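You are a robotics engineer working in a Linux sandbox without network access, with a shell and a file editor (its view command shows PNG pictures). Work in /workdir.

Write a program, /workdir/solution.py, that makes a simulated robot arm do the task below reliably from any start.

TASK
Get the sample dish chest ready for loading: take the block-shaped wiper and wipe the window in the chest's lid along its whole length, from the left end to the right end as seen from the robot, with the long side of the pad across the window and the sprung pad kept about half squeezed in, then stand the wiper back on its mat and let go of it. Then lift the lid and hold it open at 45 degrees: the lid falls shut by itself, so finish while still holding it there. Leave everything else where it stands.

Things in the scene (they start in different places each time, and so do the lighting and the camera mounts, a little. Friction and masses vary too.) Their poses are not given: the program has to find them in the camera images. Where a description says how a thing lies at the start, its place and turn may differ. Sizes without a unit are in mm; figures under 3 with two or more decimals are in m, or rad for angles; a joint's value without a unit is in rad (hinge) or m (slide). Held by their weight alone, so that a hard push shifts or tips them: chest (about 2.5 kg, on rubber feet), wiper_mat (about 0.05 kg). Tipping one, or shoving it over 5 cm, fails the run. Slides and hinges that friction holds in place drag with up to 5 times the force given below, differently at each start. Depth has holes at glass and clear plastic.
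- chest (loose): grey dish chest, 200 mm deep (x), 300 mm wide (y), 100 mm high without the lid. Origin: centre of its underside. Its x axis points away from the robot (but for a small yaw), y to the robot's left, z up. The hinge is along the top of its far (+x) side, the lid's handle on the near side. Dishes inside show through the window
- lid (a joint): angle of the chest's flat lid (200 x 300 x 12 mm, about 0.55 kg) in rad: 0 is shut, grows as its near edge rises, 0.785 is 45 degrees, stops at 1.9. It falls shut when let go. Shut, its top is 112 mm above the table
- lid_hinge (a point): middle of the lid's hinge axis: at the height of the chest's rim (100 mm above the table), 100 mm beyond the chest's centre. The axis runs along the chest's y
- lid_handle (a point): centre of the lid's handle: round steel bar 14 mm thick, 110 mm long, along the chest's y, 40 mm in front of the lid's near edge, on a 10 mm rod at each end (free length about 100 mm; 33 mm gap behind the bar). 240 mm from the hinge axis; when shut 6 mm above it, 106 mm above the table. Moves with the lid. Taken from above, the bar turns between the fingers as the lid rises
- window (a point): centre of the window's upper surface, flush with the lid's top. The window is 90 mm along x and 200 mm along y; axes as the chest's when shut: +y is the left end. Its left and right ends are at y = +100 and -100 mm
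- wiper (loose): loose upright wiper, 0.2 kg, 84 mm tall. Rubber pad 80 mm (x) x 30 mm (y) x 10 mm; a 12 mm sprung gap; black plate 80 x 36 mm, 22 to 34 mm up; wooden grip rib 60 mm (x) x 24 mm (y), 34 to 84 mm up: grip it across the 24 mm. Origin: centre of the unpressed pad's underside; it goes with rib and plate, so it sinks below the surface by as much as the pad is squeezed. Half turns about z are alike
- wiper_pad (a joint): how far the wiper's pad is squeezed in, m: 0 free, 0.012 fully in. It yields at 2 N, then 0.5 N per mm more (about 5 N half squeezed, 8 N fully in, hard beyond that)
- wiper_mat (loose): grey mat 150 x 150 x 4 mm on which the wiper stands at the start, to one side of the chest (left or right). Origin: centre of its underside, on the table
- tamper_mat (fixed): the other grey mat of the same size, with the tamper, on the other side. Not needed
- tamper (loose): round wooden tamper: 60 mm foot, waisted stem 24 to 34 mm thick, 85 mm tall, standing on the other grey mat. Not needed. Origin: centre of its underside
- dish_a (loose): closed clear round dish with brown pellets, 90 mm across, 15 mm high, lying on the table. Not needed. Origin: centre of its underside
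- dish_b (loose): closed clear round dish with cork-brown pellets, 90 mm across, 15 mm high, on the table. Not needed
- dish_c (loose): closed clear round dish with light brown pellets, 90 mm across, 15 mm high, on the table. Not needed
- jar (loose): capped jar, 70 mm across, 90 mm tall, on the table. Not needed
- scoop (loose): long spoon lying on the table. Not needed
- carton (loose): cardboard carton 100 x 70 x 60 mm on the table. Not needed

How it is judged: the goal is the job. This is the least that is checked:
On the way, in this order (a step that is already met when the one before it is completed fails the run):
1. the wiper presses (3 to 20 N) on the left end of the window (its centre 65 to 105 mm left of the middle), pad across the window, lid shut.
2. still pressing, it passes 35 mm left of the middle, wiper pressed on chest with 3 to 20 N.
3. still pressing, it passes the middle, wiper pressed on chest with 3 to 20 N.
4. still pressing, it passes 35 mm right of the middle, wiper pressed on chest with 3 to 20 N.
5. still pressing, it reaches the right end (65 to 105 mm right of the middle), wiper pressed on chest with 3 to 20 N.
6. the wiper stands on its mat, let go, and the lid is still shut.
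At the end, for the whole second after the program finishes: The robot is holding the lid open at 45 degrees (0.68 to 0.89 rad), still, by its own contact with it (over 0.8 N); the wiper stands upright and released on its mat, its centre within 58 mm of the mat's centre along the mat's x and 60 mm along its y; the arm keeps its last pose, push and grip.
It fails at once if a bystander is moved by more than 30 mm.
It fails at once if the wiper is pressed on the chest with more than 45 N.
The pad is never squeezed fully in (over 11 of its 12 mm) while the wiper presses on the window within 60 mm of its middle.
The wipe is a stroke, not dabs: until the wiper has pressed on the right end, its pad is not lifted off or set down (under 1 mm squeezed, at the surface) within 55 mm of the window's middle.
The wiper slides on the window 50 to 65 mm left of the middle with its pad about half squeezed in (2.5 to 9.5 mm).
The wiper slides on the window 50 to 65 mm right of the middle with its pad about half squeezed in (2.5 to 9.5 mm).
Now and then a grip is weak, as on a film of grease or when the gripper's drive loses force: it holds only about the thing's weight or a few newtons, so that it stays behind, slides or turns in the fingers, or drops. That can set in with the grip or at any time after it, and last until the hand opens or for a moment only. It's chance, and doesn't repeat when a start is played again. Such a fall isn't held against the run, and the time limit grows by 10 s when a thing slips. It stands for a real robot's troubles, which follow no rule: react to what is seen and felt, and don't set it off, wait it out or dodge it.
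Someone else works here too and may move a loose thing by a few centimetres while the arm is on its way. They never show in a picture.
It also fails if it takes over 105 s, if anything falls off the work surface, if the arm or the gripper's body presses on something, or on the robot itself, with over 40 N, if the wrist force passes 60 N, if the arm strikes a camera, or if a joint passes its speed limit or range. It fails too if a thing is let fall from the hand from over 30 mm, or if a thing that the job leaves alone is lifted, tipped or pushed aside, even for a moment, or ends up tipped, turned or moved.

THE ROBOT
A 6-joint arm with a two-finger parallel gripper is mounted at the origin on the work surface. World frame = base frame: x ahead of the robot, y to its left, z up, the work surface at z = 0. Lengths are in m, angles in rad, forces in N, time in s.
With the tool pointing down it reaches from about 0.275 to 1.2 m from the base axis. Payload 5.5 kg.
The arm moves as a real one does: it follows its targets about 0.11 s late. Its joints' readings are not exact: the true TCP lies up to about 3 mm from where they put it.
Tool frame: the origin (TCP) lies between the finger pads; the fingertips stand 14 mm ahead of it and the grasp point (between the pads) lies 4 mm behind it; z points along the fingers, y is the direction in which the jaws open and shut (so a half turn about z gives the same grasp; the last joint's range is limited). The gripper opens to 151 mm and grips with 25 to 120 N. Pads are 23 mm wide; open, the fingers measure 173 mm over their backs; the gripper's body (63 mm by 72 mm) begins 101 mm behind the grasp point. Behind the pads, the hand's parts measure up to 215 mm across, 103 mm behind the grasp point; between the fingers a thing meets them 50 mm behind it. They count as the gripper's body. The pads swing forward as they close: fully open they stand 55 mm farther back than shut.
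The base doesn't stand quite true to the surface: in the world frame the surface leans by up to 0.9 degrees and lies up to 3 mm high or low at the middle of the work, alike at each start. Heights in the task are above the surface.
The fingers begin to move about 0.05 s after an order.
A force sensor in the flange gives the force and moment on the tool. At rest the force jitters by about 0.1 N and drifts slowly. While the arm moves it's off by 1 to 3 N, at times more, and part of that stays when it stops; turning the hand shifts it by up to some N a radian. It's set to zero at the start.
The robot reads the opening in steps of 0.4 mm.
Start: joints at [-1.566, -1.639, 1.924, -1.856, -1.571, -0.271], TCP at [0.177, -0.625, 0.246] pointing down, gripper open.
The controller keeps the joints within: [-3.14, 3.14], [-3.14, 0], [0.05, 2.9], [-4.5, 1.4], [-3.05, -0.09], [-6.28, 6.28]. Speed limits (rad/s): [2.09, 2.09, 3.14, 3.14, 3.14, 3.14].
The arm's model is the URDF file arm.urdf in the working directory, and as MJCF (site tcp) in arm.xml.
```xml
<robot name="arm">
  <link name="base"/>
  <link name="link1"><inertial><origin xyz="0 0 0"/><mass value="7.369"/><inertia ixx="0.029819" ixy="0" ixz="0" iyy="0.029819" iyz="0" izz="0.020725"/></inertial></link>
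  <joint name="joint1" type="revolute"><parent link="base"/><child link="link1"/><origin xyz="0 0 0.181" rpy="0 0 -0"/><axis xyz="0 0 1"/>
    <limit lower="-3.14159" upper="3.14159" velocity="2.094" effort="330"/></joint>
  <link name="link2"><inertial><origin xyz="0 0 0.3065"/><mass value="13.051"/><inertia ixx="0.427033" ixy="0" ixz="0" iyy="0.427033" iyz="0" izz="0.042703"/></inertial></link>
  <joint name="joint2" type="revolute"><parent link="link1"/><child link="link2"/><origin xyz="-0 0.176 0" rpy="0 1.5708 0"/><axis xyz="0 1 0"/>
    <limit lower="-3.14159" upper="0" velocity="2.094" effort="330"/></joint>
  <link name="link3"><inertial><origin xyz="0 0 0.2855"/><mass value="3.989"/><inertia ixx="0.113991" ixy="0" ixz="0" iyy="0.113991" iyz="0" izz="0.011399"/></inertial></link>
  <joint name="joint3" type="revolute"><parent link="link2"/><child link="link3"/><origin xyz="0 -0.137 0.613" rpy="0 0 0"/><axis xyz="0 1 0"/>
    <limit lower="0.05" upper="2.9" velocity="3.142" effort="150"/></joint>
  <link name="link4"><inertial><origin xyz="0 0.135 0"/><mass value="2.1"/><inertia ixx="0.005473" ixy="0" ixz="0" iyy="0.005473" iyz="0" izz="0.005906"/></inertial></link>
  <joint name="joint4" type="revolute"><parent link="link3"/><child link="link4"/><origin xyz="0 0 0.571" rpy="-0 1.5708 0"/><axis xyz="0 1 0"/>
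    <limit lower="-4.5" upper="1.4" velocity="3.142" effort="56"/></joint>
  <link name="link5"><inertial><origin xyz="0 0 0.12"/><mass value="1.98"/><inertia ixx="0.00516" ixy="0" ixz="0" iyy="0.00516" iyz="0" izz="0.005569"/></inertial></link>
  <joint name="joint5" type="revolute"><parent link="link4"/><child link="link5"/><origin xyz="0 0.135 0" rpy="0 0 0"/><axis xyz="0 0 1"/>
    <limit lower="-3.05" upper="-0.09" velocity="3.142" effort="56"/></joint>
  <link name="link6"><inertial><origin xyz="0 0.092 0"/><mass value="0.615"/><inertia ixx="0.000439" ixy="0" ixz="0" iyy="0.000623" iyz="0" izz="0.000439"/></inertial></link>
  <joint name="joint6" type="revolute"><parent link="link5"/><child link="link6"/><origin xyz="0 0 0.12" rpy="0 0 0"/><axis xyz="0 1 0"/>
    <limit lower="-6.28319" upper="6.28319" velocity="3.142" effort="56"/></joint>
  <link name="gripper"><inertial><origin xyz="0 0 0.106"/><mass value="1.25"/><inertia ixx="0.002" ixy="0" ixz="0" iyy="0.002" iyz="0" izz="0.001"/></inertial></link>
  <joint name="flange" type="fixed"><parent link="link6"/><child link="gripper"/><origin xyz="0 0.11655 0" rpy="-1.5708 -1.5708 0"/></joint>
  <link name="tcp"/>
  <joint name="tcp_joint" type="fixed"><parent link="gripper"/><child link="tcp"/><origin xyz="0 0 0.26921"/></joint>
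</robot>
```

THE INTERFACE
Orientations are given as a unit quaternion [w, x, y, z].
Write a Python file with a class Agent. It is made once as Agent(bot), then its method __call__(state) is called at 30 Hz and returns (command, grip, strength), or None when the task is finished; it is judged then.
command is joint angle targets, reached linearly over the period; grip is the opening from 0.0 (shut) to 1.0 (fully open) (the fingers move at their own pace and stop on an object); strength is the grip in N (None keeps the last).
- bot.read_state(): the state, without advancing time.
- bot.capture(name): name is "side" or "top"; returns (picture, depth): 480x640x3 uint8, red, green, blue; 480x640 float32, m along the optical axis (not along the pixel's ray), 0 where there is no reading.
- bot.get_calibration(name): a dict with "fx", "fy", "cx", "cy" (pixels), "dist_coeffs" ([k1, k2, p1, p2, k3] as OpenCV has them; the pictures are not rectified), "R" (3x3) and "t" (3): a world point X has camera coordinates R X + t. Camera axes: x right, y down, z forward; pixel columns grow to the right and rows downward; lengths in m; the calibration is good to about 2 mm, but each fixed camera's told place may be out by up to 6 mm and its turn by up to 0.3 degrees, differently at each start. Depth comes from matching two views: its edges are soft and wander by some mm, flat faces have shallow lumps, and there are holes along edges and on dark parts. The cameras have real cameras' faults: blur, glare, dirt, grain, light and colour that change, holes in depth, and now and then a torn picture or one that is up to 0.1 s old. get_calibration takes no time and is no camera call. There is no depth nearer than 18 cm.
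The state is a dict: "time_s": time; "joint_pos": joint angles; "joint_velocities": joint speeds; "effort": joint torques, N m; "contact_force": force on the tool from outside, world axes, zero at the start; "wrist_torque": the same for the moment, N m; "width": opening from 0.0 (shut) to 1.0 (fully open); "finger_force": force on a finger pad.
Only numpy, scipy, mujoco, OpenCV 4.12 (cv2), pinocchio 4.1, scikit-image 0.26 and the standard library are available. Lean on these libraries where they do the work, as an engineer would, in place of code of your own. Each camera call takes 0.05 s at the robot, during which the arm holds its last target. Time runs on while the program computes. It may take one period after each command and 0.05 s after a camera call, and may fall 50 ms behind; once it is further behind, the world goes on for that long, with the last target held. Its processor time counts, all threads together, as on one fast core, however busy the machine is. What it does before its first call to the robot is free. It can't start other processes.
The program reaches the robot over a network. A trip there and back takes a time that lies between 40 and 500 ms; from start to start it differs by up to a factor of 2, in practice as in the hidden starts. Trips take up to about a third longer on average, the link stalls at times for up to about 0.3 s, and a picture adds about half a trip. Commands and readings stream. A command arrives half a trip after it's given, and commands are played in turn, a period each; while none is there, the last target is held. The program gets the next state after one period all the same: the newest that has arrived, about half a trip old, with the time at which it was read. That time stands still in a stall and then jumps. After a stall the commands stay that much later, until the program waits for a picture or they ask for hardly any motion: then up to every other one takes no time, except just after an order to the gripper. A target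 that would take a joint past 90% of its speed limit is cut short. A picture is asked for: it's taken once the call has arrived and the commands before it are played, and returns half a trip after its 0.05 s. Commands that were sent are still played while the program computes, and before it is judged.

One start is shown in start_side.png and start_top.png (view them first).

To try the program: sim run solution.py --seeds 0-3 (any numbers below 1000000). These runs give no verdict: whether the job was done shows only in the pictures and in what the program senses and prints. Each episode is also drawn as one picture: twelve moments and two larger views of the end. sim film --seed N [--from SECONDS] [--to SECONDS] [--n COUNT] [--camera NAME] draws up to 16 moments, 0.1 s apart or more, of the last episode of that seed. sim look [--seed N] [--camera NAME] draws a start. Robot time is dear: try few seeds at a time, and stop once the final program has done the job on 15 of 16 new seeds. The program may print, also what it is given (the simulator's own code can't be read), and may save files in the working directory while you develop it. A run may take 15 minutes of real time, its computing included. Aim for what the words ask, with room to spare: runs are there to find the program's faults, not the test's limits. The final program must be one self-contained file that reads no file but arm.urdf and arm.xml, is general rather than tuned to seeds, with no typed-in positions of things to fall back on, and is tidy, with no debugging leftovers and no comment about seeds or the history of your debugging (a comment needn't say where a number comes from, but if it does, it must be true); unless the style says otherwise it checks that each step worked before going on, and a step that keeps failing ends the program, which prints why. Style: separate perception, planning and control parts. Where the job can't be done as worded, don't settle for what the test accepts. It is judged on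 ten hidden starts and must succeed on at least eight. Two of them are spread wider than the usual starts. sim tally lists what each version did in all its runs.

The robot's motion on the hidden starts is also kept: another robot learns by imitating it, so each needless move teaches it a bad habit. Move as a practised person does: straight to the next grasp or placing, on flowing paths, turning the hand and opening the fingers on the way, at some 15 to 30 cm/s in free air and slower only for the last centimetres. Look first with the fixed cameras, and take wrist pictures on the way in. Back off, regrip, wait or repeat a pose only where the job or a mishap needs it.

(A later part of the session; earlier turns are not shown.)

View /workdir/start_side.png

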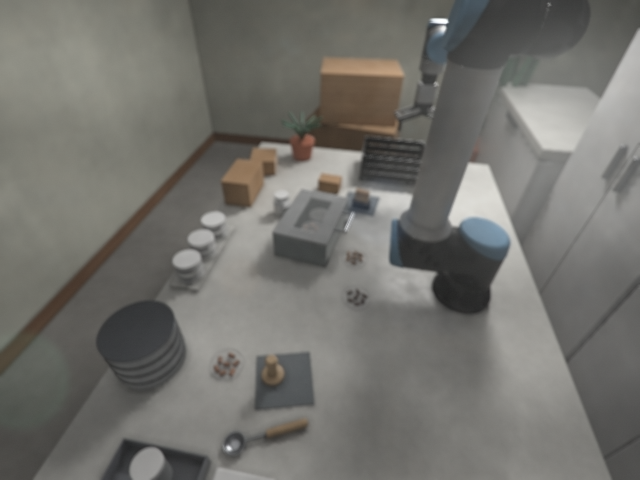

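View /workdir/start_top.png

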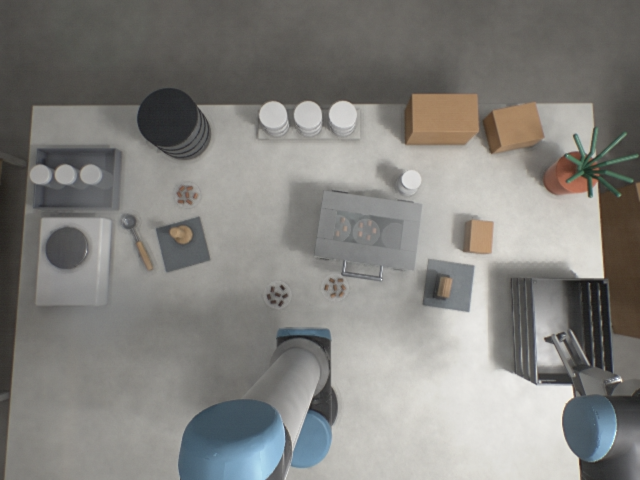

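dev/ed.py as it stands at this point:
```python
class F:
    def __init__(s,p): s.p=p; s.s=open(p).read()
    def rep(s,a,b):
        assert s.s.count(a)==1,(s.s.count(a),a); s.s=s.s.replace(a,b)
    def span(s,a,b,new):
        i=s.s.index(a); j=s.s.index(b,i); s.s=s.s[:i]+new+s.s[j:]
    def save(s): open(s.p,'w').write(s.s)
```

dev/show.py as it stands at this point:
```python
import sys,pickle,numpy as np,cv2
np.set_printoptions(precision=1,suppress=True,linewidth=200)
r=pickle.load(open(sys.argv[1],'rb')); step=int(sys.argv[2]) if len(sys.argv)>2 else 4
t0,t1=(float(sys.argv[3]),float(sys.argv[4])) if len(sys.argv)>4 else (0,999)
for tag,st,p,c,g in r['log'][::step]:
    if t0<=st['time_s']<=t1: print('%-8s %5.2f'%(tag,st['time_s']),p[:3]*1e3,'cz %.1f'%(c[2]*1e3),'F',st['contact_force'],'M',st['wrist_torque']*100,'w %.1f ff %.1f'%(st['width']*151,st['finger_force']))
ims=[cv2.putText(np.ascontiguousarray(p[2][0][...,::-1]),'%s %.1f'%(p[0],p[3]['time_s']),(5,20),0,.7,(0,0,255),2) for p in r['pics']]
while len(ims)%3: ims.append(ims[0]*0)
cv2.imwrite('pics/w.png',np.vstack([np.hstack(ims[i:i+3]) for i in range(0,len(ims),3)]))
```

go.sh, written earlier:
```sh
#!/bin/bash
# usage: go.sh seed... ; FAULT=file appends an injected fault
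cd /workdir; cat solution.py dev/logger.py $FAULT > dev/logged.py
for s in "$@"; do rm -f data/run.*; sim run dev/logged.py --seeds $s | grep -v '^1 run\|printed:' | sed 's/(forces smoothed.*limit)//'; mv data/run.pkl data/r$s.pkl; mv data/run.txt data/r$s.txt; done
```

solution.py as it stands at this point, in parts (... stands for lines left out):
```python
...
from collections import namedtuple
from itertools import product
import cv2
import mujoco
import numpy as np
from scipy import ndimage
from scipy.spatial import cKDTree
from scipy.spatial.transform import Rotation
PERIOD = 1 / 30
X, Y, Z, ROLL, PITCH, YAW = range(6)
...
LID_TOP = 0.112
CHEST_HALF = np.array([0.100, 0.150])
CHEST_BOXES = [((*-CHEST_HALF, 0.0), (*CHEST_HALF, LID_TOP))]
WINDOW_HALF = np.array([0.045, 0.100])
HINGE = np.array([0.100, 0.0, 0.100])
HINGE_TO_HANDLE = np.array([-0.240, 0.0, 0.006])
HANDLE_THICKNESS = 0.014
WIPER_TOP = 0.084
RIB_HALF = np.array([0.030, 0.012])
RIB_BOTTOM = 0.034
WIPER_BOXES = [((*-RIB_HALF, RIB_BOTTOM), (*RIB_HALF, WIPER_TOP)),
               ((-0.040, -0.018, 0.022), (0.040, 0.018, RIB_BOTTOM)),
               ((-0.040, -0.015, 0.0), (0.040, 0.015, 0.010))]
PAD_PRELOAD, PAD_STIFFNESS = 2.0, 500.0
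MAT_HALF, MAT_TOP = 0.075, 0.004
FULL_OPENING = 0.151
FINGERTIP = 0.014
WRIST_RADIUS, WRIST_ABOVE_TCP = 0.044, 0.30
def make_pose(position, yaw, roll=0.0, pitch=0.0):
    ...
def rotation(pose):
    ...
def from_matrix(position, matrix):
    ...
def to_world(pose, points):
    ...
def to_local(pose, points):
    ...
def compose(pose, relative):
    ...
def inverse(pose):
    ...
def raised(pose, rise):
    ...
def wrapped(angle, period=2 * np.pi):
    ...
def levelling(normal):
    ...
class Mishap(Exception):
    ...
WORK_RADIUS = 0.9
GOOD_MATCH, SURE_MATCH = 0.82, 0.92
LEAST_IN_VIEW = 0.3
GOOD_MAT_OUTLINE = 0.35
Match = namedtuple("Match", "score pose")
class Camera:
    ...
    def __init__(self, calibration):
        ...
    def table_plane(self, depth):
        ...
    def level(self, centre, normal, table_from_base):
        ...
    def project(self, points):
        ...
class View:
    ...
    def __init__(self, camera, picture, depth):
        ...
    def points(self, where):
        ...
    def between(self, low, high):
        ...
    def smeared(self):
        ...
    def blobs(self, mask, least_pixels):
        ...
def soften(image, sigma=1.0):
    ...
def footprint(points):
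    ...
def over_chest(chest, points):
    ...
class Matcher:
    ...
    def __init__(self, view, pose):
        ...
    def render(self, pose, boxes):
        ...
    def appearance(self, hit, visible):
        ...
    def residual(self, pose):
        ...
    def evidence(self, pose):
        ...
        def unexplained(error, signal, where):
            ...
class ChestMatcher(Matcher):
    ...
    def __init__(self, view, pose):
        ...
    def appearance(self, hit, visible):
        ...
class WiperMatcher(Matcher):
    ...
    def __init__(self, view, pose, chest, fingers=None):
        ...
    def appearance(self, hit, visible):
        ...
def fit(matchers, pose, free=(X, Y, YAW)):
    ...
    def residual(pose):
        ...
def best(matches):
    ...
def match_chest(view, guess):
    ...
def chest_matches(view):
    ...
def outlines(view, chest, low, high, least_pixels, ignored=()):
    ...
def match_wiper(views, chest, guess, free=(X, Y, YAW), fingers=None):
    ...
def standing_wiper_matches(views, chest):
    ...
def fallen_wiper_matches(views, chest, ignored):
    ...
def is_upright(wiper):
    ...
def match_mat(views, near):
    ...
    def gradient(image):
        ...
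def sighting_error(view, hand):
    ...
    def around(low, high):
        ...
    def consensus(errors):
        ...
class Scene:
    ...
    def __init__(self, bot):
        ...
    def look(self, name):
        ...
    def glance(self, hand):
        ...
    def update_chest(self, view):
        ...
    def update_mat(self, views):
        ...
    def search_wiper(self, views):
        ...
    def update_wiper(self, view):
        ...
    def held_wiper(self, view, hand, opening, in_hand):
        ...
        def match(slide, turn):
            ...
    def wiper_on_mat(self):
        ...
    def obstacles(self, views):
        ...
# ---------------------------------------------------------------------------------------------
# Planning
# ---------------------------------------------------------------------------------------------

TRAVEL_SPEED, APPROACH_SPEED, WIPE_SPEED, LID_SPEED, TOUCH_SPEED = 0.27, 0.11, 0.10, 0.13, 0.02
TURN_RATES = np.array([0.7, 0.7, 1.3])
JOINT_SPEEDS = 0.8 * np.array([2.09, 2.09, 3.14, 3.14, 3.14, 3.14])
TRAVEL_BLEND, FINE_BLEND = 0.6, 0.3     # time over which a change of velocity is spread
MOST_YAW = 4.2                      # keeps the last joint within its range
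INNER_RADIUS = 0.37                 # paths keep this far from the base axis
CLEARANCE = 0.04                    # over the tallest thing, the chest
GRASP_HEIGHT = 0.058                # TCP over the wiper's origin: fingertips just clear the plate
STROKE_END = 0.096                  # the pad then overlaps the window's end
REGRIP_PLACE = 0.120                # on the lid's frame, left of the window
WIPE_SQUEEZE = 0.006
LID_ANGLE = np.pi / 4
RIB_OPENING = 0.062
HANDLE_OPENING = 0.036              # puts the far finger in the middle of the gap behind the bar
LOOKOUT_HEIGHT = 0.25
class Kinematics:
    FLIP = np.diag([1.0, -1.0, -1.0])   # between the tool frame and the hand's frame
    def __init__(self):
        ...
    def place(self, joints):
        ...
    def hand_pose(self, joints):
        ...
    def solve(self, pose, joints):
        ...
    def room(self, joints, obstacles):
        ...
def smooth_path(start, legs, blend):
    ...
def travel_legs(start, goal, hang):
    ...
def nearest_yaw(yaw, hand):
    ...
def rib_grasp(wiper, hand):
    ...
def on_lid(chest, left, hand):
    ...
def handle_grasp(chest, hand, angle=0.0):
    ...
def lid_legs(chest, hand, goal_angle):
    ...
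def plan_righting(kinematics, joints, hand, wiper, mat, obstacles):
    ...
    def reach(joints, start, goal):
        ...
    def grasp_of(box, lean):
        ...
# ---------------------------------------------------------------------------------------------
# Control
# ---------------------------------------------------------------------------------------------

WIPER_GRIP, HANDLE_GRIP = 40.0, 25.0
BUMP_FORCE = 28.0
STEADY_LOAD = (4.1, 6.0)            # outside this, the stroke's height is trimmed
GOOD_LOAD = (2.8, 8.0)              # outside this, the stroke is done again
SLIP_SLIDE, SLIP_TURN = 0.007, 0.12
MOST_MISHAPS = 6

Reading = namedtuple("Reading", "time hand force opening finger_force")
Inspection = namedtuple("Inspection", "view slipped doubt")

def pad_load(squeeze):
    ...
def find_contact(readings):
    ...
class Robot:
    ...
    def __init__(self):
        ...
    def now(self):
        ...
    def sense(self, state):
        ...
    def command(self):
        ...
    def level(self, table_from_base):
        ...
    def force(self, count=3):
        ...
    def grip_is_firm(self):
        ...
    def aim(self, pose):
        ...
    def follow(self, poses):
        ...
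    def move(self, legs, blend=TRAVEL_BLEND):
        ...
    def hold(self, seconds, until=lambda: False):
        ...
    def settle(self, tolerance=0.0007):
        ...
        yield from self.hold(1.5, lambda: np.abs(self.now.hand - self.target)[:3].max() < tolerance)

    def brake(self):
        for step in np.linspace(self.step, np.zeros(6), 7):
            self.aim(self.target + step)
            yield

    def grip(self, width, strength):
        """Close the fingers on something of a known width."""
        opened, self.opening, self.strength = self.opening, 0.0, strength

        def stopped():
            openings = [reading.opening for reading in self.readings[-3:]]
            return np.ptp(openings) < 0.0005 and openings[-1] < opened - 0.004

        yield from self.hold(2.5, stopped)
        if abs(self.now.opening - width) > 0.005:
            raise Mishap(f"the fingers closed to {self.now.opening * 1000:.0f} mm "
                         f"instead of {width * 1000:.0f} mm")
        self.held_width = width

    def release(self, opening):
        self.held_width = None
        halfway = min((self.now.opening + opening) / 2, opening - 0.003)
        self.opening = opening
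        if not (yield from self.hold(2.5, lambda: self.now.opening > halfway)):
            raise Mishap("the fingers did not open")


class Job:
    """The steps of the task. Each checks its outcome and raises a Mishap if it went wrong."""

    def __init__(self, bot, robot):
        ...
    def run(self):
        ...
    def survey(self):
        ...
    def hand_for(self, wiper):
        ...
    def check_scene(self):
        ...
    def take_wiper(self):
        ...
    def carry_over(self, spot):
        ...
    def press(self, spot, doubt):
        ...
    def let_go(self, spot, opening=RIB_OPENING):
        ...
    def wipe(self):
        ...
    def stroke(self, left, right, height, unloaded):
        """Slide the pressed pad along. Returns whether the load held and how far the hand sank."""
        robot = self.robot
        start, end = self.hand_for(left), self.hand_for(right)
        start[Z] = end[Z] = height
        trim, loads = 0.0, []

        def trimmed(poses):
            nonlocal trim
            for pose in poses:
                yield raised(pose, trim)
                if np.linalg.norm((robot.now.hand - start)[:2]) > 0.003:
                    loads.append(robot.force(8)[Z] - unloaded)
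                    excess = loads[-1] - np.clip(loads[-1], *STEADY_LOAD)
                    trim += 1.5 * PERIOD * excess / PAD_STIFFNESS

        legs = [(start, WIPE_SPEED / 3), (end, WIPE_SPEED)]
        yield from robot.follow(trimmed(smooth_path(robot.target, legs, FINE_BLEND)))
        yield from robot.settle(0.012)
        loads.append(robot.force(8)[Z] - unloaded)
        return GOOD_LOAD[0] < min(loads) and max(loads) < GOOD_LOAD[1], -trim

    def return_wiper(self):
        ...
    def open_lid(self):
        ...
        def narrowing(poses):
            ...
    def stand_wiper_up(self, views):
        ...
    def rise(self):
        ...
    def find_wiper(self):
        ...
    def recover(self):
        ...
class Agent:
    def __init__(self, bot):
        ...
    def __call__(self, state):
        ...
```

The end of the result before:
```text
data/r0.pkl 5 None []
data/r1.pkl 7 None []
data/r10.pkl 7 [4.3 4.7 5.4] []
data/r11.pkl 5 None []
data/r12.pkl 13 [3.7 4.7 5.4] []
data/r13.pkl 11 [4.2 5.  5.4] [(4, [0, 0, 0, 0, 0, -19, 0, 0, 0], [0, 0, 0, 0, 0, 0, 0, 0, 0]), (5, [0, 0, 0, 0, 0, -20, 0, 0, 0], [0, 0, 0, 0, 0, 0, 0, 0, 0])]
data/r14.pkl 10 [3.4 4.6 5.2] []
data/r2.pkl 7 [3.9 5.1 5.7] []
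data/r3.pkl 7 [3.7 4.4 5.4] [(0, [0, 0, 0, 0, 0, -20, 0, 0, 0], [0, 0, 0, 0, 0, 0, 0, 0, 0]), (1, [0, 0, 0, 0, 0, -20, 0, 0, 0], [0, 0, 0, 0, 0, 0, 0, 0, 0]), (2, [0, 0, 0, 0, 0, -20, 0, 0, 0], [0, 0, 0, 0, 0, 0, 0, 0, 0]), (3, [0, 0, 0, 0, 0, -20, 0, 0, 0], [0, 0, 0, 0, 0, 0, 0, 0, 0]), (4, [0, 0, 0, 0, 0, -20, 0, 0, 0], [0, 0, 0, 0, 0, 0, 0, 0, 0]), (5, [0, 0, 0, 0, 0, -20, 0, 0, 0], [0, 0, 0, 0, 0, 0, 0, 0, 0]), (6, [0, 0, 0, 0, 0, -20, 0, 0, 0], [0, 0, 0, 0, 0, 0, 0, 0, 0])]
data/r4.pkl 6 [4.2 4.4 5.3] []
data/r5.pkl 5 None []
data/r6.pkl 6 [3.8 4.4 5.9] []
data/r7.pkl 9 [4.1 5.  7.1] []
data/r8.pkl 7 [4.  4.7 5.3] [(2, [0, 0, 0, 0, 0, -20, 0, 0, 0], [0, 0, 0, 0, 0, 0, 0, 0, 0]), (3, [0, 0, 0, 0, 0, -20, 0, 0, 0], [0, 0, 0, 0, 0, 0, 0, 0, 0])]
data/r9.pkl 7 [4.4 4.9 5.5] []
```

```bash
cd /workdir; cat > dev/edit9.py <<'E'
from ed import F
f=F('solution.py')
f.span("    def grip(self","    def release(",'''    def grip(self, width, strength):
        """Close the fingers on something of a known width, and again if the grip is weak."""
        def stopped():
            openings = [reading.opening for reading in self.readings[-3:]]
            return np.ptp(openings) < 0.0005 and openings[-1] < opened - 0.004

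        opened, self.strength = self.opening, strength
        for _ in range(3):
            self.opening = 0.0
            yield from self.hold(2.5, stopped)
            if abs(self.now.opening - width) > 0.005:
                raise Mishap(f"the fingers closed to {self.now.opening * 1000:.0f} mm "
                             f"instead of {width * 1000:.0f} mm")
            if (yield from self.hold(0.1, self.grip_is_firm)):
                self.held_width = width
                return
            yield from self.release(opened)
        raise Mishap("the grip stays weak")

''')
f.rep("""        return GOOD_LOAD[0] < min(loads) and max(loads) < GOOD_LOAD[1], -trim""","""        trend = ndimage.uniform_filter1d(loads, 9)
        return GOOD_LOAD[0] < trend.min() and trend.max() < GOOD_LOAD[1], -trim""")
f.rep("GOOD_LOAD = (2.8, 8.0)","GOOD_LOAD = (3.3, 7.2)")
f.rep("TRAVEL_BLEND, FINE_BLEND = 0.6, 0.3     # time","TRAVEL_BLEND, FINE_BLEND = 0.6, 0.3  # time")
f.save()
E
PYTHONPATH=dev python dev/edit9.py
cat > dev/f3.py <<'E'

# Test fault: the first grasp is high and tilted, so the wiper sits slid and turned in the hand.
_rg=rib_grasp; _c=[0]
def rib_grasp(w,h):
    _c[0]+=1; g=_rg(w,h)
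    return g+[0,0,.014,0,.35,0] if _c[0]==2 else g
E
FAULT=dev/f3.py dev/go.sh 15; grep 'held_w\|contact' data/r15.txt
```

```text
seed 15: ran (37.52 s, 0.83 s of it while the program computed)
  peaks : {'wrist_N': 16.78, 'joint_speed': 0.42}
    At 13.1 s the wiper came loose in the fingers.
    Done: the window is wiped, the wiper is back and the lid is held open.
    AUDIT lid 0.791 wiper True True [1.5 4.8] stroke y [ 95.2 -95.8] z [164.8 164.9] Fz [2.7 3.5 4.2] endF [-6.2  3.2  3.3] pics 11
seed 15 drawn, picture: /workdir/pics/film_39_15.png
  held_wiper [ 26.2  -0.  -69.6   0.  -22.6   0. ] (0.02s)
  find_contact ((188.0), (-0.85)) (0.00s)
  held_wiper [ -1.1  -0.  -58.9   0.   -0.6   0. ] (0.00s)
  find_contact ((170.5), (-1.18)) (0.00s)
  held_wiper [ -1.2   0.  -59.5  -0.    0.7  -0. ] (0.01s)
  find_contact ((61.4), (-1.13)) (0.00s)
```

```bash
cd /workdir; cat > dev/edit10.py <<'E'
from ed import F
f=F('solution.py')
f.rep("        return GOOD_LOAD[0] <","""        print(f"Stroke made with {trend.min():.1f} to {trend.max():.1f} N on the pad.")
        return GOOD_LOAD[0] <""")
f.save()
E
PYTHONPATH=dev python dev/edit10.py; sim run solution.py --seeds 100-105 | sed 's/(forces smoothed.*limit)//' | grep -v printed:
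```

```text
seed 100: ran (27.52 s, 0.17 s of it while the program computed)
  peaks : {'wrist_N': 24.0, 'joint_speed': 0.55}
    Stroke made with 4.4 to 5.0 N on the pad.
    Done: the window is wiped, the wiper is back and the lid is held open.
seed 101: ran (24.16 s, 0.24 s of it while the program computed)
  peaks : {'wrist_N': 15.76, 'joint_speed': 0.37}
    Stroke made with 4.0 to 5.4 N on the pad.
    Done: the window is wiped, the wiper is back and the lid is held open.
seed 102: ran (27.2 s, 0.4 s of it while the program computed)
  peaks : {'wrist_N': 15.55, 'joint_speed': 0.45}; upsets: ['chest was moved 26 mm at 7.6 s']
    Stroke made with 4.4 to 4.7 N on the pad.
    Done: the window is wiped, the wiper is back and the lid is held open.
seed 103: ran (27.2 s, 0.16 s of it while the program computed)
  peaks : {'wrist_N': 10.25, 'joint_speed': 0.37}; upsets: ['chest was moved 18 mm at 9.1 s']
    Stroke made with 4.4 to 5.3 N on the pad.
    Done: the window is wiped, the wiper is back and the lid is held open.
seed 104: ran (29.47 s, 0.35 s of it while the program computed)
  peaks : {'wrist_N': 16.72, 'joint_speed': 0.37}
    Stroke made with 4.7 to 5.1 N on the pad.
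    Done: the window is wiped, the wiper is back and the lid is held open.
seed 105: ran (41.49 s, 0.78 s of it while the program computed)
  peaks : {'wrist_N': 17.0, 'joint_speed': 0.32}; upsets: ['chest was moved 29 mm at 8.2 s']
    Stroke made with 2.9 to 5.5 N on the pad.
    At 14.2 s the pad was not pressed evenly along the stroke.
    Stroke made with 4.4 to 5.2 N on the pad.
    Done: the window is wiped, the wiper is back and the lid is held open.
seed 100 drawn, picture: /workdir/pics/film_45_100.png
seed 101 drawn, picture: /workdir/pics/film_45_101.png
seed 102 drawn, picture: /workdir/pics/film_45_102.png
seed 103 drawn, picture: /workdir/pics/film_45_103.png
seed 104 drawn, picture: /workdir/pics/film_45_104.png
seed 105 drawn, picture: /workdir/pics/film_45_105.png
6 run
```

View /workdir/pics/film_45_105.png

```bash
cd /workdir; p=$(sim film --seed 105 --from 9.5 --to 15 --n 12 | awk '{print $2}'); python - <<E
import cv2,numpy as np
I=cv2.imread('$p'); h,w=I.shape[0]//3,I.shape[1]//4
cv2.imwrite('pics/w.png',np.vstack([np.hstack([cv2.resize(I[r*h+60:r*h+150,c*w+90:c*w+190],None,fx=4,fy=4,interpolation=2) for c in range(4)]) for r in range(3)]))
E
```

View /workdir/pics/w.png

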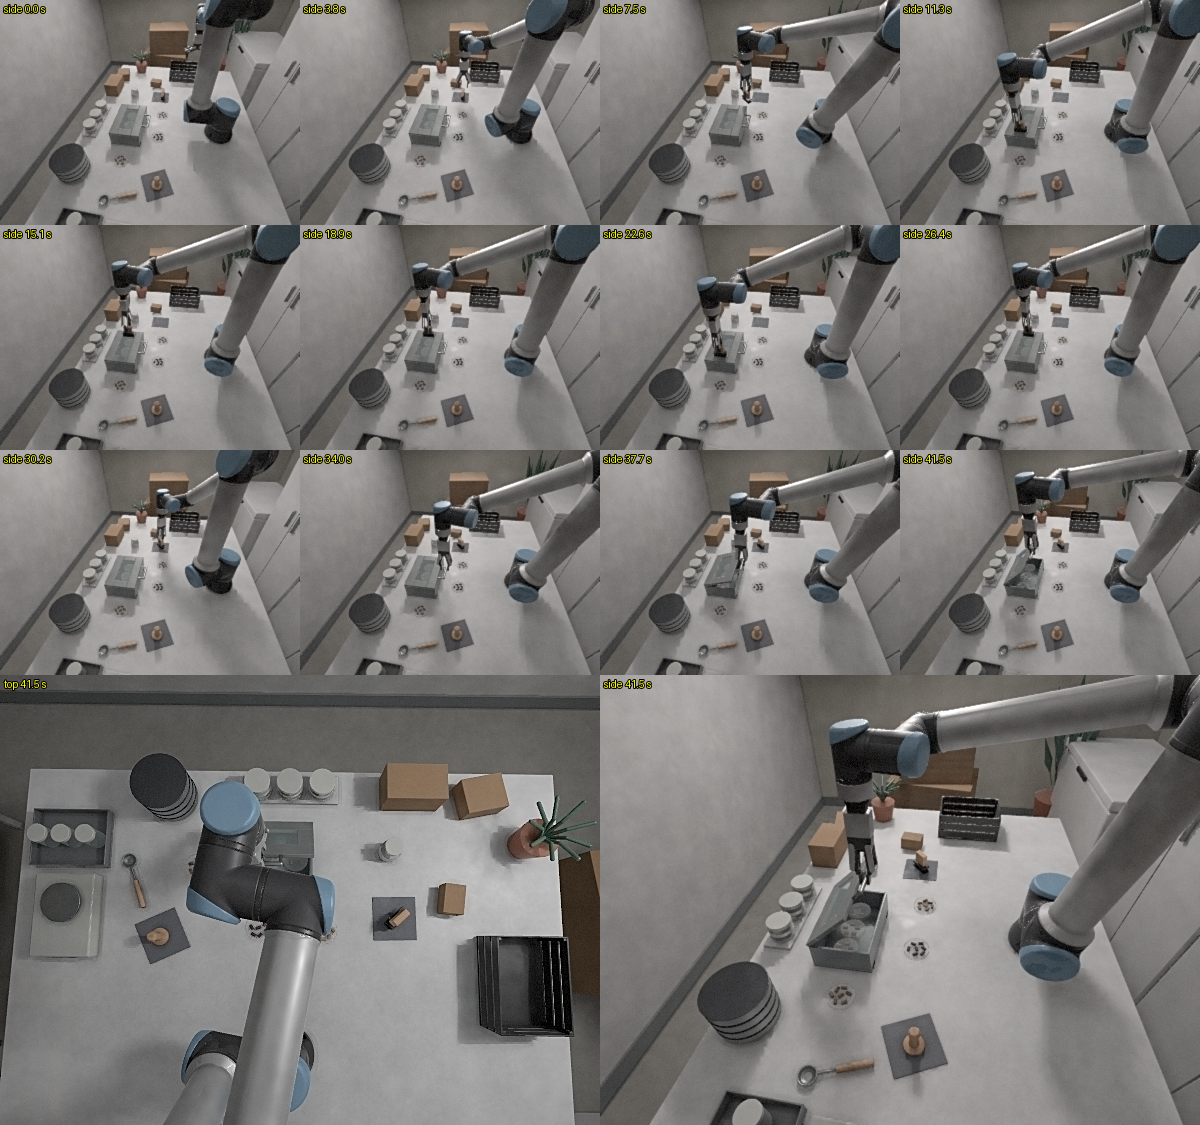

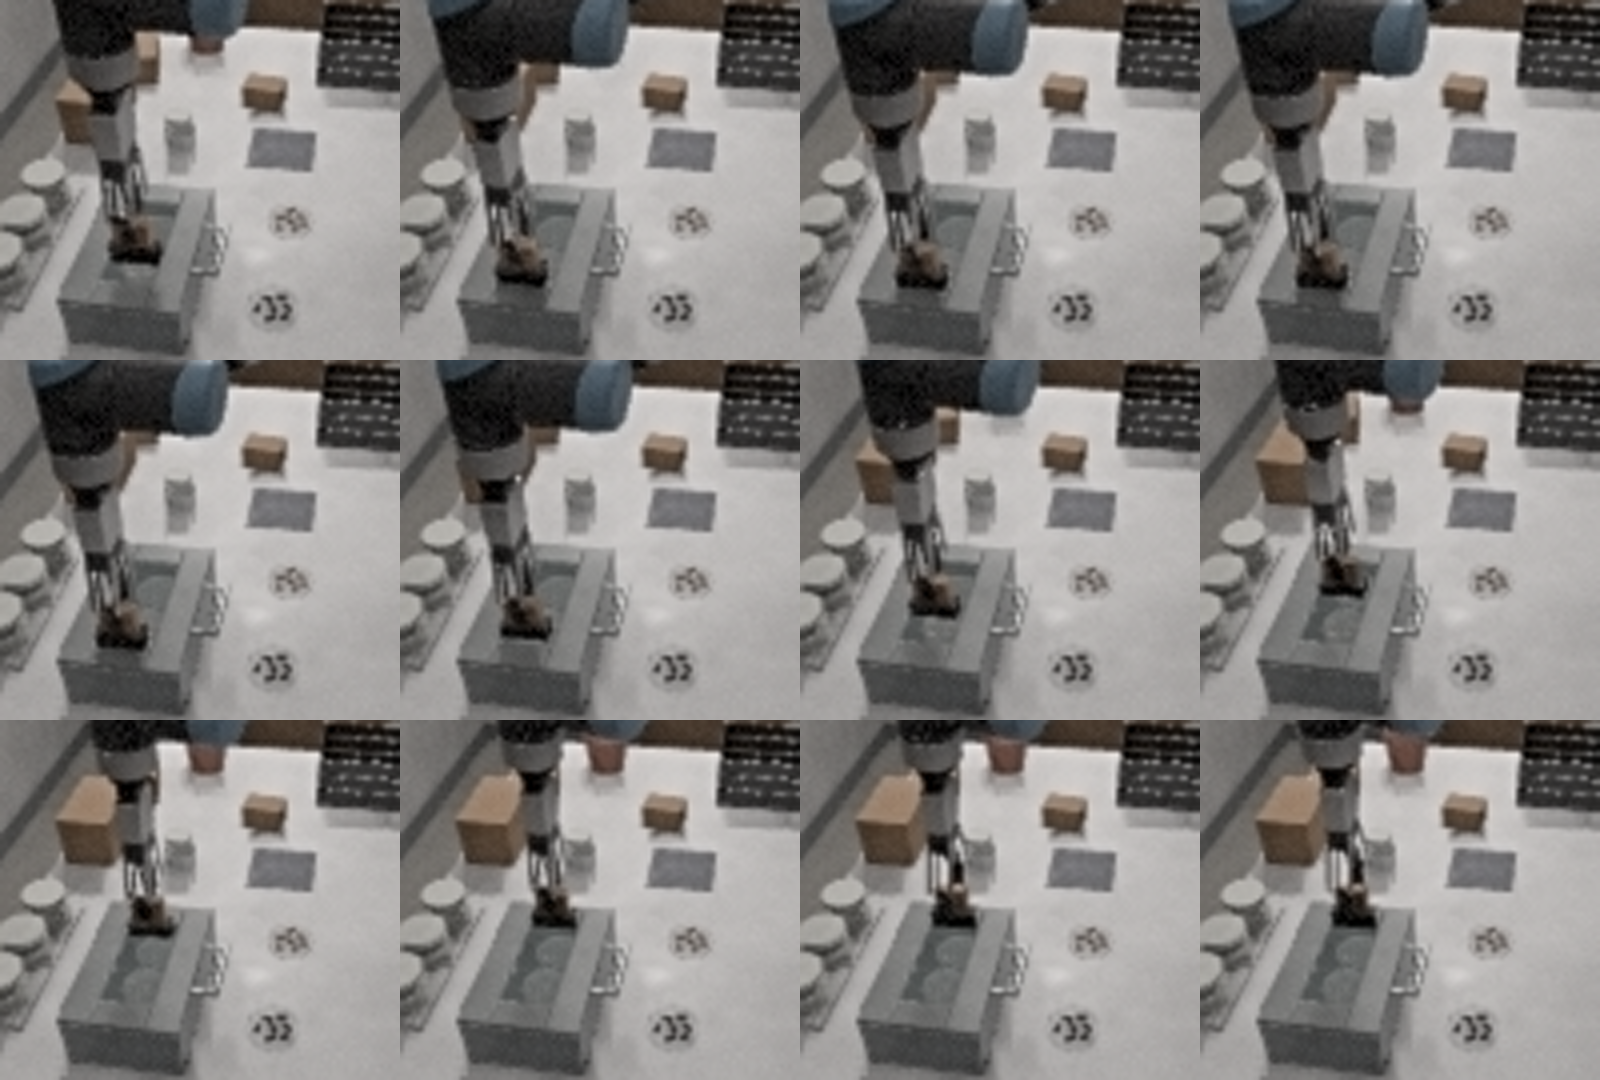

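```bash
cd /workdir; dev/go.sh 105; grep contact data/r105.txt; python dev/show.py data/r105.pkl 3 10.3 14.5 | cut -c1-130
```

```text
seed 105: ran (41.6 s, 1.01 s of it while the program computed)
  peaks : {'wrist_N': 9.59, 'joint_speed': 0.32}; upsets: ['chest was moved 29 mm at 9.8 s']
    Stroke made with 3.1 to 5.9 N on the pad.
    At 14.9 s the pad was not pressed evenly along the stroke.
    Stroke made with 4.4 to 5.0 N on the pad.
    Done: the window is wiped, the wiper is back and the lid is held open.
    AUDIT lid 0.776 wiper True True [ 4.5 -4.4] stroke y [ 78.8 -95.7] z [166.9 167. ] Fz [2.7 3.4 4.1] endF [-4.   3.8  0.2] pics 12
seed 105 drawn, picture: /workdir/pics/film_46_105.png
  find_contact ((170.2), (-1.33)) (0.00s)
  find_contact ((172.6), (-1.43)) (0.00s)
  find_contact ((65.7), (-1.65)) (0.00s)
wipe/press/settle 10.38 [630.1 147.6 168.2] cz 167.0 F [-4.8 -1.7  1.4] M [ 19.4  20.2 -15. ] w 22.8 ff 40.6
wipe/stroke 11.01 [630.1 147.6 167.1] cz 166.9 F [-5.1 -1.4  2.2] M [ 22.5  37.8 -15.8] w 22.8 ff 40.7
wipe/stroke 11.12 [630.1 147.6 167.1] cz 166.4 F [-5.2 -1.4  2.4] M [ 23.9  37.3 -16.5] w 22.8 ff 40.7
wipe/stroke 11.12 [630.1 147.6 167.1] cz 165.9 F [-5.2 -1.4  2.4] M [ 23.9  37.3 -16.5] w 22.8 ff 40.7
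wipe/stroke 11.38 [630.1 147.6 167.1] cz 165.3 F [-5.2 -1.5  2.1] M [ 22.7  36.8 -16.2] w 22.8 ff 40.7
wipe/stroke 11.47 [630.1 147.6 167.1] cz 164.9 F [-5.5 -1.4  2.7] M [ 23.3  36.2 -15.8] w 22.8 ff 40.7
wipe/stroke 11.56 [630.2 147.6 167.1] cz 164.4 F [-5.5 -1.8  2.3] M [ 21.1  40.3 -16.2] w 22.8 ff 40.7
wipe/stroke 11.68 [630.6 148.  166.7] cz 163.9 F [-7.1 -3.5  2.4] M [-62.5 100.3 -19.5] w 22.8 ff 40.9
wipe/stroke 11.72 [631.1 148.3 166.5] cz 163.5 F [-7.  -3.6  2.6] M [-73.2  98.4 -18.6] w 22.8 ff 40.9
wipe/stroke 11.88 [634.5 150.8 165.7] cz 163.1 F [-6.7 -3.6  2.3] M [-78.4  98.5 -19.5] w 22.8 ff 41.0
wipe/stroke 11.97 [637.1 152.7 165.2] cz 162.8 F [-6.5 -3.3  2.9] M [-84.6 101.  -18.9] w 22.8 ff 41.0
wipe/stroke 12.08 [640.  154.9 164.7] cz 162.7 F [-7.  -3.4  2.8] M [-87.8 106.5 -19.8] w 22.8 ff 41.1
wipe/stroke 12.18 [642.7 156.9 164.3] cz 162.7 F [-7.  -3.5  2.9] M [-90.8 110.1 -20.8] w 22.8 ff 41.1
wipe/stroke 12.27 [644.9 158.5 163.9] cz 162.7 F [-7.4 -4.4  4.2] M [-92.8 112.2 -22.4] w 22.8 ff 41.2
wipe/stroke 12.31 [646.  159.3 163.7] cz 162.7 F [-7.2 -3.8  3.6] M [-95.5 114.  -20.5] w 22.8 ff 41.2
wipe/stroke 12.47 [649.9 160.8 163.1] cz 162.7 F [-8.2  0.5  3.7] M [ 78.2 152.4 -19.1] w 22.8 ff 41.0
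wipe/stroke 12.47 [649.9 160.8 163.1] cz 162.7 F [-8.2  0.5  3.7] M [ 78.2 152.4 -19.1] w 22.8 ff 41.0
wipe/stroke 12.62 [651.6 152.4 163.1] cz 162.7 F [-5.   1.5  3.6] M [147.5  -0.4 -18.3] w 22.8 ff 40.9
wipe/stroke 12.78 [651.7 137.  163.1] cz 162.7 F [-4.   2.   4.1] M [138.2  -6.8 -17.4] w 22.8 ff 40.9
wipe/stroke 12.88 [651.7 127.9 163.1] cz 162.7 F [-4.   1.5  4.3] M [137.8  -7.9 -17.8] w 22.8 ff 40.9
wipe/stroke 12.97 [651.7 118.7 163.1] cz 162.7 F [-4.5  1.7  4. ] M [138.3  -9.2 -18.1] w 22.8 ff 40.9
wipe/stroke 13.08 [651.6 107.  163.1] cz 162.7 F [-3.7  1.4  4.8] M [137.8  -8.1 -17.4] w 22.8 ff 40.9
wipe/stroke 13.13 [651.6 102.  163.1] cz 162.7 F [-4.6  1.6  4.1] M [138.   -9.6 -16.8] w 22.8 ff 40.9
wipe/stroke 13.22 [651.5  92.8 163.1] cz 162.7 F [-3.7  1.3  4.4] M [137.   -9.5 -16.9] w 22.8 ff 40.9
wipe/stroke 13.36 [651.5  79.5 163.1] cz 162.7 F [-3.9  1.4  3.2] M [138.1  -8.4 -17.2] w 22.8 ff 40.9
wipe/stroke 13.46 [651.4  69.5 163.1] cz 162.7 F [-4.2  1.5  4.1] M [139.6  -7.7 -17.1] w 22.8 ff 40.9
wipe/stroke 13.54 [651.4  61.2 163.1] cz 162.7 F [-3.6  2.   5.1] M [139.1  -9.  -17.9] w 22.8 ff 40.9
wipe/stroke 13.67 [651.3  48.7 163.1] cz 162.7 F [-4.   0.4  4.6] M [140.4  -9.7 -18.5] w 22.8 ff 40.9
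wipe/stroke 13.77 [651.3  38.7 163.1] cz 162.7 F [-3.5  1.9  3.6] M [138.1  -8.6 -16. ] w 22.8 ff 40.9
wipe/stroke 13.88 [651.2  27.8 163.1] cz 162.7 F [-4.1  1.5  4.2] M [139.1 -11.2 -16.8] w 22.8 ff 40.9
wipe/stroke 13.98 [651.1  17.  163.1] cz 162.7 F [-3.7  1.3  4.3] M [139.5  -9.9 -17.5] w 22.8 ff 40.9
wipe/stroke/settle 14.03 [651.1  12.8 163.1] cz 162.7 F [-4.   0.8  4.5] M [139.7 -11.2 -20.5] w 22.8 ff 40.9
wipe/stroke/settle 14.18 [651.   -2.2 163.1] cz 162.7 F [-3.7  1.1  4.1] M [138.6 -10.  -15.8] w 22.8 ff 40.9
wipe/stroke/settle 14.26 [651.  -10.5 163.1] cz 162.7 F [-4.5  2.   3.4] M [140.1  -8.4 -18.5] w 22.8 ff 40.9
wipe/let_go/release 14.38 [650.9 -21.8 163.1] cz 162.7 F [-3.9  0.9  4.3] M [123.2  -6.8 -15.9] w 22.8 ff 40.9
wipe/let_go/release 14.47 [650.9 -26.5 163.1] cz 162.7 F [-3.6  0.3  4.2] M [124.   -9.7 -17.4] w 22.8 ff 40.9
```

```bash
cd /workdir; cat > dev/edit11.py <<'E'
from ed import F
f=F('solution.py')
f.rep("""                if np.linalg.norm((robot.now.hand - start)[:2]) > 0.003:
""","""                gone = robot.now.hand - start
                under_way = abs(gone[Z]) < 0.001 and np.hypot(*gone[:2]) > 0.010
                if loads or under_way:
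""")
f.save()
E
PYTHONPATH=dev python dev/edit11.py; sed -n '1,345p' solution.py; sim run solution.py --seeds 105 | sed 's/(forces smoothed.*limit)//' | grep -v printed:
```

```text
"""Wipe the window of the dish chest, put the wiper back and hold the lid at 45 degrees.

Perception matches box models of the things against the camera images (Scene), planning turns
their poses into smooth paths for the hand, and control plays those paths, checks each step by
sight or feel and recovers from mishaps (Robot, Job).

A pose is [x, y, z, roll, pitch, yaw] in the table frame: the base frame levelled to the work
surface. The hand's frame lies at the TCP, with z towards the wrist and y along the jaws.
"""
from collections import namedtuple
from itertools import product

import cv2
import mujoco
import numpy as np
from scipy import ndimage
from scipy.spatial import cKDTree
from scipy.spatial.transform import Rotation

PERIOD = 1 / 30
X, Y, Z, ROLL, PITCH, YAW = range(6)

# Shapes in the things' own frames; a box is (low corner, high corner).
LID_TOP = 0.112
CHEST_HALF = np.array([0.100, 0.150])
CHEST_BOXES = [((*-CHEST_HALF, 0.0), (*CHEST_HALF, LID_TOP))]
WINDOW_HALF = np.array([0.045, 0.100])
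HINGE = np.array([0.100, 0.0, 0.100])
HINGE_TO_HANDLE = np.array([-0.240, 0.0, 0.006])
HANDLE_THICKNESS = 0.014
WIPER_TOP = 0.084
RIB_HALF = np.array([0.030, 0.012])
RIB_BOTTOM = 0.034
WIPER_BOXES = [((*-RIB_HALF, RIB_BOTTOM), (*RIB_HALF, WIPER_TOP)),
               ((-0.040, -0.018, 0.022), (0.040, 0.018, RIB_BOTTOM)),
               ((-0.040, -0.015, 0.0), (0.040, 0.015, 0.010))]
PAD_PRELOAD, PAD_STIFFNESS = 2.0, 500.0
MAT_HALF, MAT_TOP = 0.075, 0.004
FULL_OPENING = 0.151
FINGERTIP = 0.014
WRIST_RADIUS, WRIST_ABOVE_TCP = 0.044, 0.30


def make_pose(position, yaw, roll=0.0, pitch=0.0):
    return np.array([*position, roll, pitch, yaw], float)


def rotation(pose):
    return Rotation.from_euler("xyz", pose[3:]).as_matrix()


def from_matrix(position, matrix):
    return np.array([*position, *Rotation.from_matrix(matrix).as_euler("xyz")])


def to_world(pose, points):
    return pose[:3] + np.asarray(points) @ rotation(pose).T


def to_local(pose, points):
    return (np.asarray(points) - pose[:3]) @ rotation(pose)


def compose(pose, relative):
    return from_matrix(to_world(pose, relative[:3]), rotation(pose) @ rotation(relative))


def inverse(pose):
    return from_matrix(to_local(pose, np.zeros(3)), rotation(pose).T)


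def raised(pose, rise):
    return pose + [0, 0, rise, 0, 0, 0]


def wrapped(angle, period=2 * np.pi):
    return (angle + period / 2) % period - period / 2


def levelling(normal):
    """The least rotation that turns a normal upright."""
    return Rotation.align_vectors([[0, 0, 1]], [normal])[0].as_matrix()


class Mishap(Exception):
    """A step did not work; the job recovers and tries it again."""


# ---------------------------------------------------------------------------------------------
# Perception
# ---------------------------------------------------------------------------------------------

WORK_RADIUS = 0.9
GOOD_MATCH, SURE_MATCH = 0.82, 0.92
LEAST_IN_VIEW = 0.3
GOOD_MAT_OUTLINE = 0.35

Match = namedtuple("Match", "score pose")


class Camera:
    """A fixed camera; a pixel's point is origin + depth * ray."""

    def __init__(self, calibration):
        self.K = np.array([[calibration["fx"], 0, calibration["cx"]],
                           [0, calibration["fy"], calibration["cy"]], [0, 0, 1]])
        self.distortion = np.array(calibration["dist_coeffs"], float)
        self.R = np.array(calibration["R"], float)
        self.origin = -self.R.T @ np.array(calibration["t"], float)
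        pixels = np.mgrid[:480, :640][::-1].reshape(2, -1).T.astype(np.float32)
        flat = cv2.undistortPoints(pixels[:, None], self.K, self.distortion).reshape(480, 640, 2)
        self.rays = (np.dstack([flat, np.ones((480, 640))]) @ self.R).astype(np.float32)

    def table_plane(self, depth):
        """A point on the work surface and its normal."""
        points = (self.origin + self.rays[::4, ::4] * depth[::4, ::4, None])[depth[::4, ::4] > 0]
        points = points[(np.abs(points[:, Z]) < 0.03) & (np.hypot(*points.T[:2]) < WORK_RADIUS)]
        inliers = points
        for tolerance in (0.010, 0.005, 0.004, 0.004):
            if len(inliers) < 500:
                raise Mishap("the work surface is not visible")
            centre = inliers.mean(0)
            normal = np.linalg.eigh(np.cov(inliers.T))[1][:, 0]
            inliers = points[np.abs((points - centre) @ normal) < tolerance]
        return centre, normal * np.sign(normal[Z])

    def level(self, centre, normal, table_from_base):
        """Move into the table frame, so that the plane this camera sees becomes z = 0."""
        turn = levelling(normal)
        height = (self.origin - centre) @ normal
        self.origin = np.array([*(table_from_base @ self.origin)[:2], height])
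        self.R = self.R @ turn.T
        self.rays = self.rays @ turn.T.astype(np.float32)

    def project(self, points):
        seen = (points.reshape(-1, 3) - self.origin) @ self.R.T
        pixels = cv2.projectPoints(seen, np.zeros(3), np.zeros(3), self.K, self.distortion)[0]
        return pixels.reshape(*points.shape[:-1], 2).astype(np.float32)


class View:
    """One picture, with each pixel's height above the table."""

    def __init__(self, camera, picture, depth):
        self.camera, self.picture, self.depth = camera, picture, depth
        self.valid = depth > 0
        self.height = (np.float32(camera.origin[Z]) + camera.rays[..., Z] * depth) * self.valid

    def points(self, where):
        return self.camera.origin + self.camera.rays[where] * self.depth[where][..., None]

    def between(self, low, high):
        return (self.height > low) & (self.height < high)

    def smeared(self):
        """Pixels at jumps in depth, whose points hang in the air."""
        return cv2.morphologyEx(self.height, cv2.MORPH_GRADIENT, np.ones((3, 3))) > 0.02

    def blobs(self, mask, least_pixels):
        """The points of each connected patch of a mask."""
        mask = mask.astype(np.uint8)
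        _, labels, stats, _ = cv2.connectedComponentsWithStats(cv2.medianBlur(mask, 3) & mask)
        for label in np.flatnonzero(stats[1:, cv2.CC_STAT_AREA] >= least_pixels) + 1:
            u, v, width, height = stats[label, :4]
            patch = np.s_[v:v + height, u:u + width]
            yield self.points(patch)[labels[patch] == label]


def soften(image, sigma=1.0):
    return cv2.GaussianBlur(image.astype(np.float32), (0, 0), sigma)


def footprint(points):
    """Centre, length, width and lengthwise direction of the rectangle around some points."""
    centre, sides, angle = cv2.minAreaRect(points[:, :2].astype(np.float32))
    return np.array(centre), max(sides), min(sides), np.radians(angle + 90 * (sides[0] < sides[1]))


def over_chest(chest, points):
    return (np.abs(to_local(chest, points)[..., :2]) < CHEST_HALF + 0.012).all(-1)


class Matcher:
    """Compares a thing made of boxes with the part of a view around its rough pose."""

    boxes = ()

    def __init__(self, view, pose):
        self.origin = view.camera.origin
        bounds = zip(np.min(self.boxes, (0, 1)) - 0.02, np.max(self.boxes, (0, 1)) + 0.02)
        corners = to_world(pose, list(product(*bounds)))
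        pixels = view.camera.project(corners)
        u0, v0 = np.clip(pixels.min(0), 0, (636, 476)).astype(int)
        u1, v1 = np.clip(pixels.max(0), (u0 + 4, v0 + 4), (640, 480)).astype(int)
        self.patch = np.s_[v0:v1, u0:u1]
        self.rays = view.camera.rays[self.patch]
        self.valid = view.valid[self.patch]
        self.height = view.height[self.patch]
        self.backdrop = np.zeros_like(self.height)
        self.unhidden = ~ndimage.binary_dilation(self.height > corners[:, Z].max(), iterations=2)

    def render(self, pose, boxes):
        """Per pixel, the height at which its ray meets the boxes, and where in their frame."""
        origin = to_local(pose, self.origin).astype(np.float32)
        rays = np.tensordot(rotation(pose).T.astype(np.float32), self.rays, (1, 2))
        rays[rays == 0] = 1e-9
        depth = np.full(self.height.shape, 10, np.float32)
        for box in np.float32(boxes):
            low, high = (box - origin)[:, :, None, None] / rays
            enter, leave = np.minimum(low, high).max(0), np.maximum(low, high).min(0)
            depth = np.where(enter < leave, np.minimum(enter, depth), depth)
        height = np.maximum(self.origin[Z] + self.rays[..., Z] * depth, 0)
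        return height, origin[:, None, None] + rays * depth

    def appearance(self, hit, visible):
        """The expected and the observed image of the thing's distinctive feature."""
        raise NotImplementedError

    def residual(self, pose):
        height, hit = self.render(pose, self.boxes)
        shape = (soften(np.maximum(height, self.backdrop)) - self.height) / 0.03
        expected, observed = self.appearance(hit, height > self.backdrop)
        return np.concatenate([shape[self.unhidden & self.valid],
                               3 * (expected - observed)[self.unhidden]])

    def evidence(self, pose):
        """The share of what is seen that the pose explains, and the share of the thing in view."""
        height, hit = self.render(pose, self.boxes)
        visible = height > self.backdrop
        near = ndimage.binary_dilation(visible, iterations=5) & self.unhidden
        model = soften(np.maximum(height, self.backdrop))
        expected, observed = self.appearance(hit, visible)

        def unexplained(error, signal, where):
            return (np.sum(error[where] ** 2) + 1e-9) / (np.sum(signal[where] ** 2) + 1e-9)

        shape = unexplained(model - self.height, model - soften(self.backdrop), near & self.valid)
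        feature = unexplained(expected - observed, observed, near)
        return 1 - 0.65 * shape - 0.35 * feature, np.sum(visible & near) / (np.sum(height > 0) + 1)


class ChestMatcher(Matcher):
    """The chest's feature is the hole that its window leaves in the depth image."""

    boxes = CHEST_BOXES

    def __init__(self, view, pose):
        super().__init__(view, pose)
        hit = self.render(pose, self.boxes)[1]
        glare = view.picture[self.patch].mean(-1) > 235
        self.lid = (np.abs(hit[:2].T) < CHEST_HALF - 0.02).all(-1).T & ~glare
        self.holes = soften(~self.valid) * self.lid

    def appearance(self, hit, visible):
        glass = (np.abs(hit[X]) < WINDOW_HALF[X]) & (np.abs(hit[Y]) < WINDOW_HALF[Y])
        return soften(glass) * self.lid, self.holes


class WiperMatcher(Matcher):
    """The wiper's feature is the warm colour of its wooden rib among grey surroundings."""

    boxes = WIPER_BOXES

    def __init__(self, view, pose, chest, fingers=None):
        super().__init__(view, pose)
        self.backdrop = self.render(chest, CHEST_BOXES)[0]
        if fingers:
            self.unhidden &= self.render(*fingers)[0] <= self.render(pose, self.boxes)[0]
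        colour = view.picture[self.patch].astype(np.float32) + 1
        red, blue = colour[..., 0], colour[..., 2]
        warmth = soften(red - np.median(red / blue) * blue, 0.7)
        self.warmth = warmth / max(np.percentile(warmth, 98), 25)
        self.brightness = blue / blue.mean()

    def appearance(self, hit, visible):
        rib = visible & (hit[Z] > RIB_BOTTOM + 1e-4)
        top = rib & (hit[Z] > WIPER_TOP - 1e-4)
        flank = rib & (np.abs(hit[Y]) > RIB_HALF[Y] - 1e-4)
        faces = np.array([soften(top), soften(flank), soften(rib & ~top & ~flank)])
        around = 1 - faces.sum(0)
        parts = np.array([*faces, around, around * self.brightness])
        seen = parts[:, self.unhidden]
        tints = np.linalg.solve(seen @ seen.T + 0.1 * np.eye(5), seen @ self.warmth[self.unhidden])
        return (np.tensordot(np.maximum(tints[:3], 0), faces, 1),
                self.warmth - np.tensordot(tints[3:], parts[3:], 1))


def fit(matchers, pose, free=(X, Y, YAW)):
    """Refine a pose by robust Gauss-Newton steps, with slopes taken over about a pixel.

    Among the free coordinates, X and Y are along and across the thing's heading.
    """
    def residual(pose):
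        return np.concatenate([matcher.residual(pose) for matcher in matchers])

    matchers = [matcher for matcher in matchers if matcher.evidence(pose)[1] > LEAST_IN_VIEW]
    if not matchers:
        return Match(0.0, pose)
    size = np.abs(matchers[0].boxes)[..., :2].max()
    steps = np.diag([0.002] * 3 + [0.002 / size] * 3)[list(free)]
    steps[:, :3] = Rotation.from_euler("z", pose[YAW]).apply(steps[:, :3])
    for _ in range(10):
        error = residual(pose)
        weight = 1 / np.sqrt(1 + error ** 2)
        slope = np.array([residual(pose + s) - residual(pose - s) for s in steps]) * weight / 2
        update = np.linalg.solve(slope @ slope.T + 0.03 * np.eye(len(free)),
                                 -slope @ (error * weight))
        pose = pose + np.clip(1.5 * update, -3, 3) @ steps
        if np.abs(update).max() < 0.15:
            break
    scores, shares = np.transpose([matcher.evidence(pose) for matcher in matchers])
    in_view = shares.max() > LEAST_IN_VIEW
    return Match(np.average(scores, weights=shares ** 4) if in_view else 0.0, pose)


def best(matches):
    """The pose of the best match, or None if it is not a good one."""
    score, pose = max(matches, key=lambda match: match.score, default=Match(0.0, None))
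    return pose if score > GOOD_MATCH else None


def match_chest(view, guess):
    return fit([ChestMatcher(view, guess)], guess)


def chest_matches(view):
    for points in view.blobs(view.between(LID_TOP - 0.012, LID_TOP + 0.012), 800):
        centre, length, width, direction = footprint(points)
        if 0.25 < length < 0.35 and 0.16 < width < 0.29:
            yaw = wrapped(direction, np.pi / 2)
            ahead = np.array([np.cos(yaw), np.sin(yaw)])
            far_edge = centre + ahead * width / 2
            yield match_chest(view, make_pose([*far_edge - ahead * CHEST_HALF[X], 0], yaw))


def outlines(view, chest, low, high, least_pixels, ignored=()):
    """Wiper-sized patches at some height over the table or the lid: (foot point, direction)."""
    above = view.between(low, LID_TOP + high)
    on_lid = np.zeros_like(above)
    on_lid[above] = over_chest(chest, view.points(above))
    for floor, side in ((MAT_TOP, ~on_lid), (LID_TOP, on_lid)):
        for points in view.blobs(view.between(floor + low, floor + high) & side, least_pixels):
            centre, length, _, direction = footprint(points)
            if (0.025 < length < 0.13 and np.hypot(*centre) < WORK_RADIUS
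                    and all(np.hypot(*(centre - place[:2])) > 0.03 for place in ignored)):
seed 105: ran (29.63 s, 0.27 s of it while the program computed)
  peaks : {'wrist_N': 16.28, 'joint_speed': 0.32}; upsets: ['chest was moved 29 mm at 9.7 s']
    Stroke made with 4.4 to 5.4 N on the pad.
    Done: the window is wiped, the wiper is back and the lid is held open.
seed 105 drawn, picture: /workdir/pics/film_47_105.png
1 run
```

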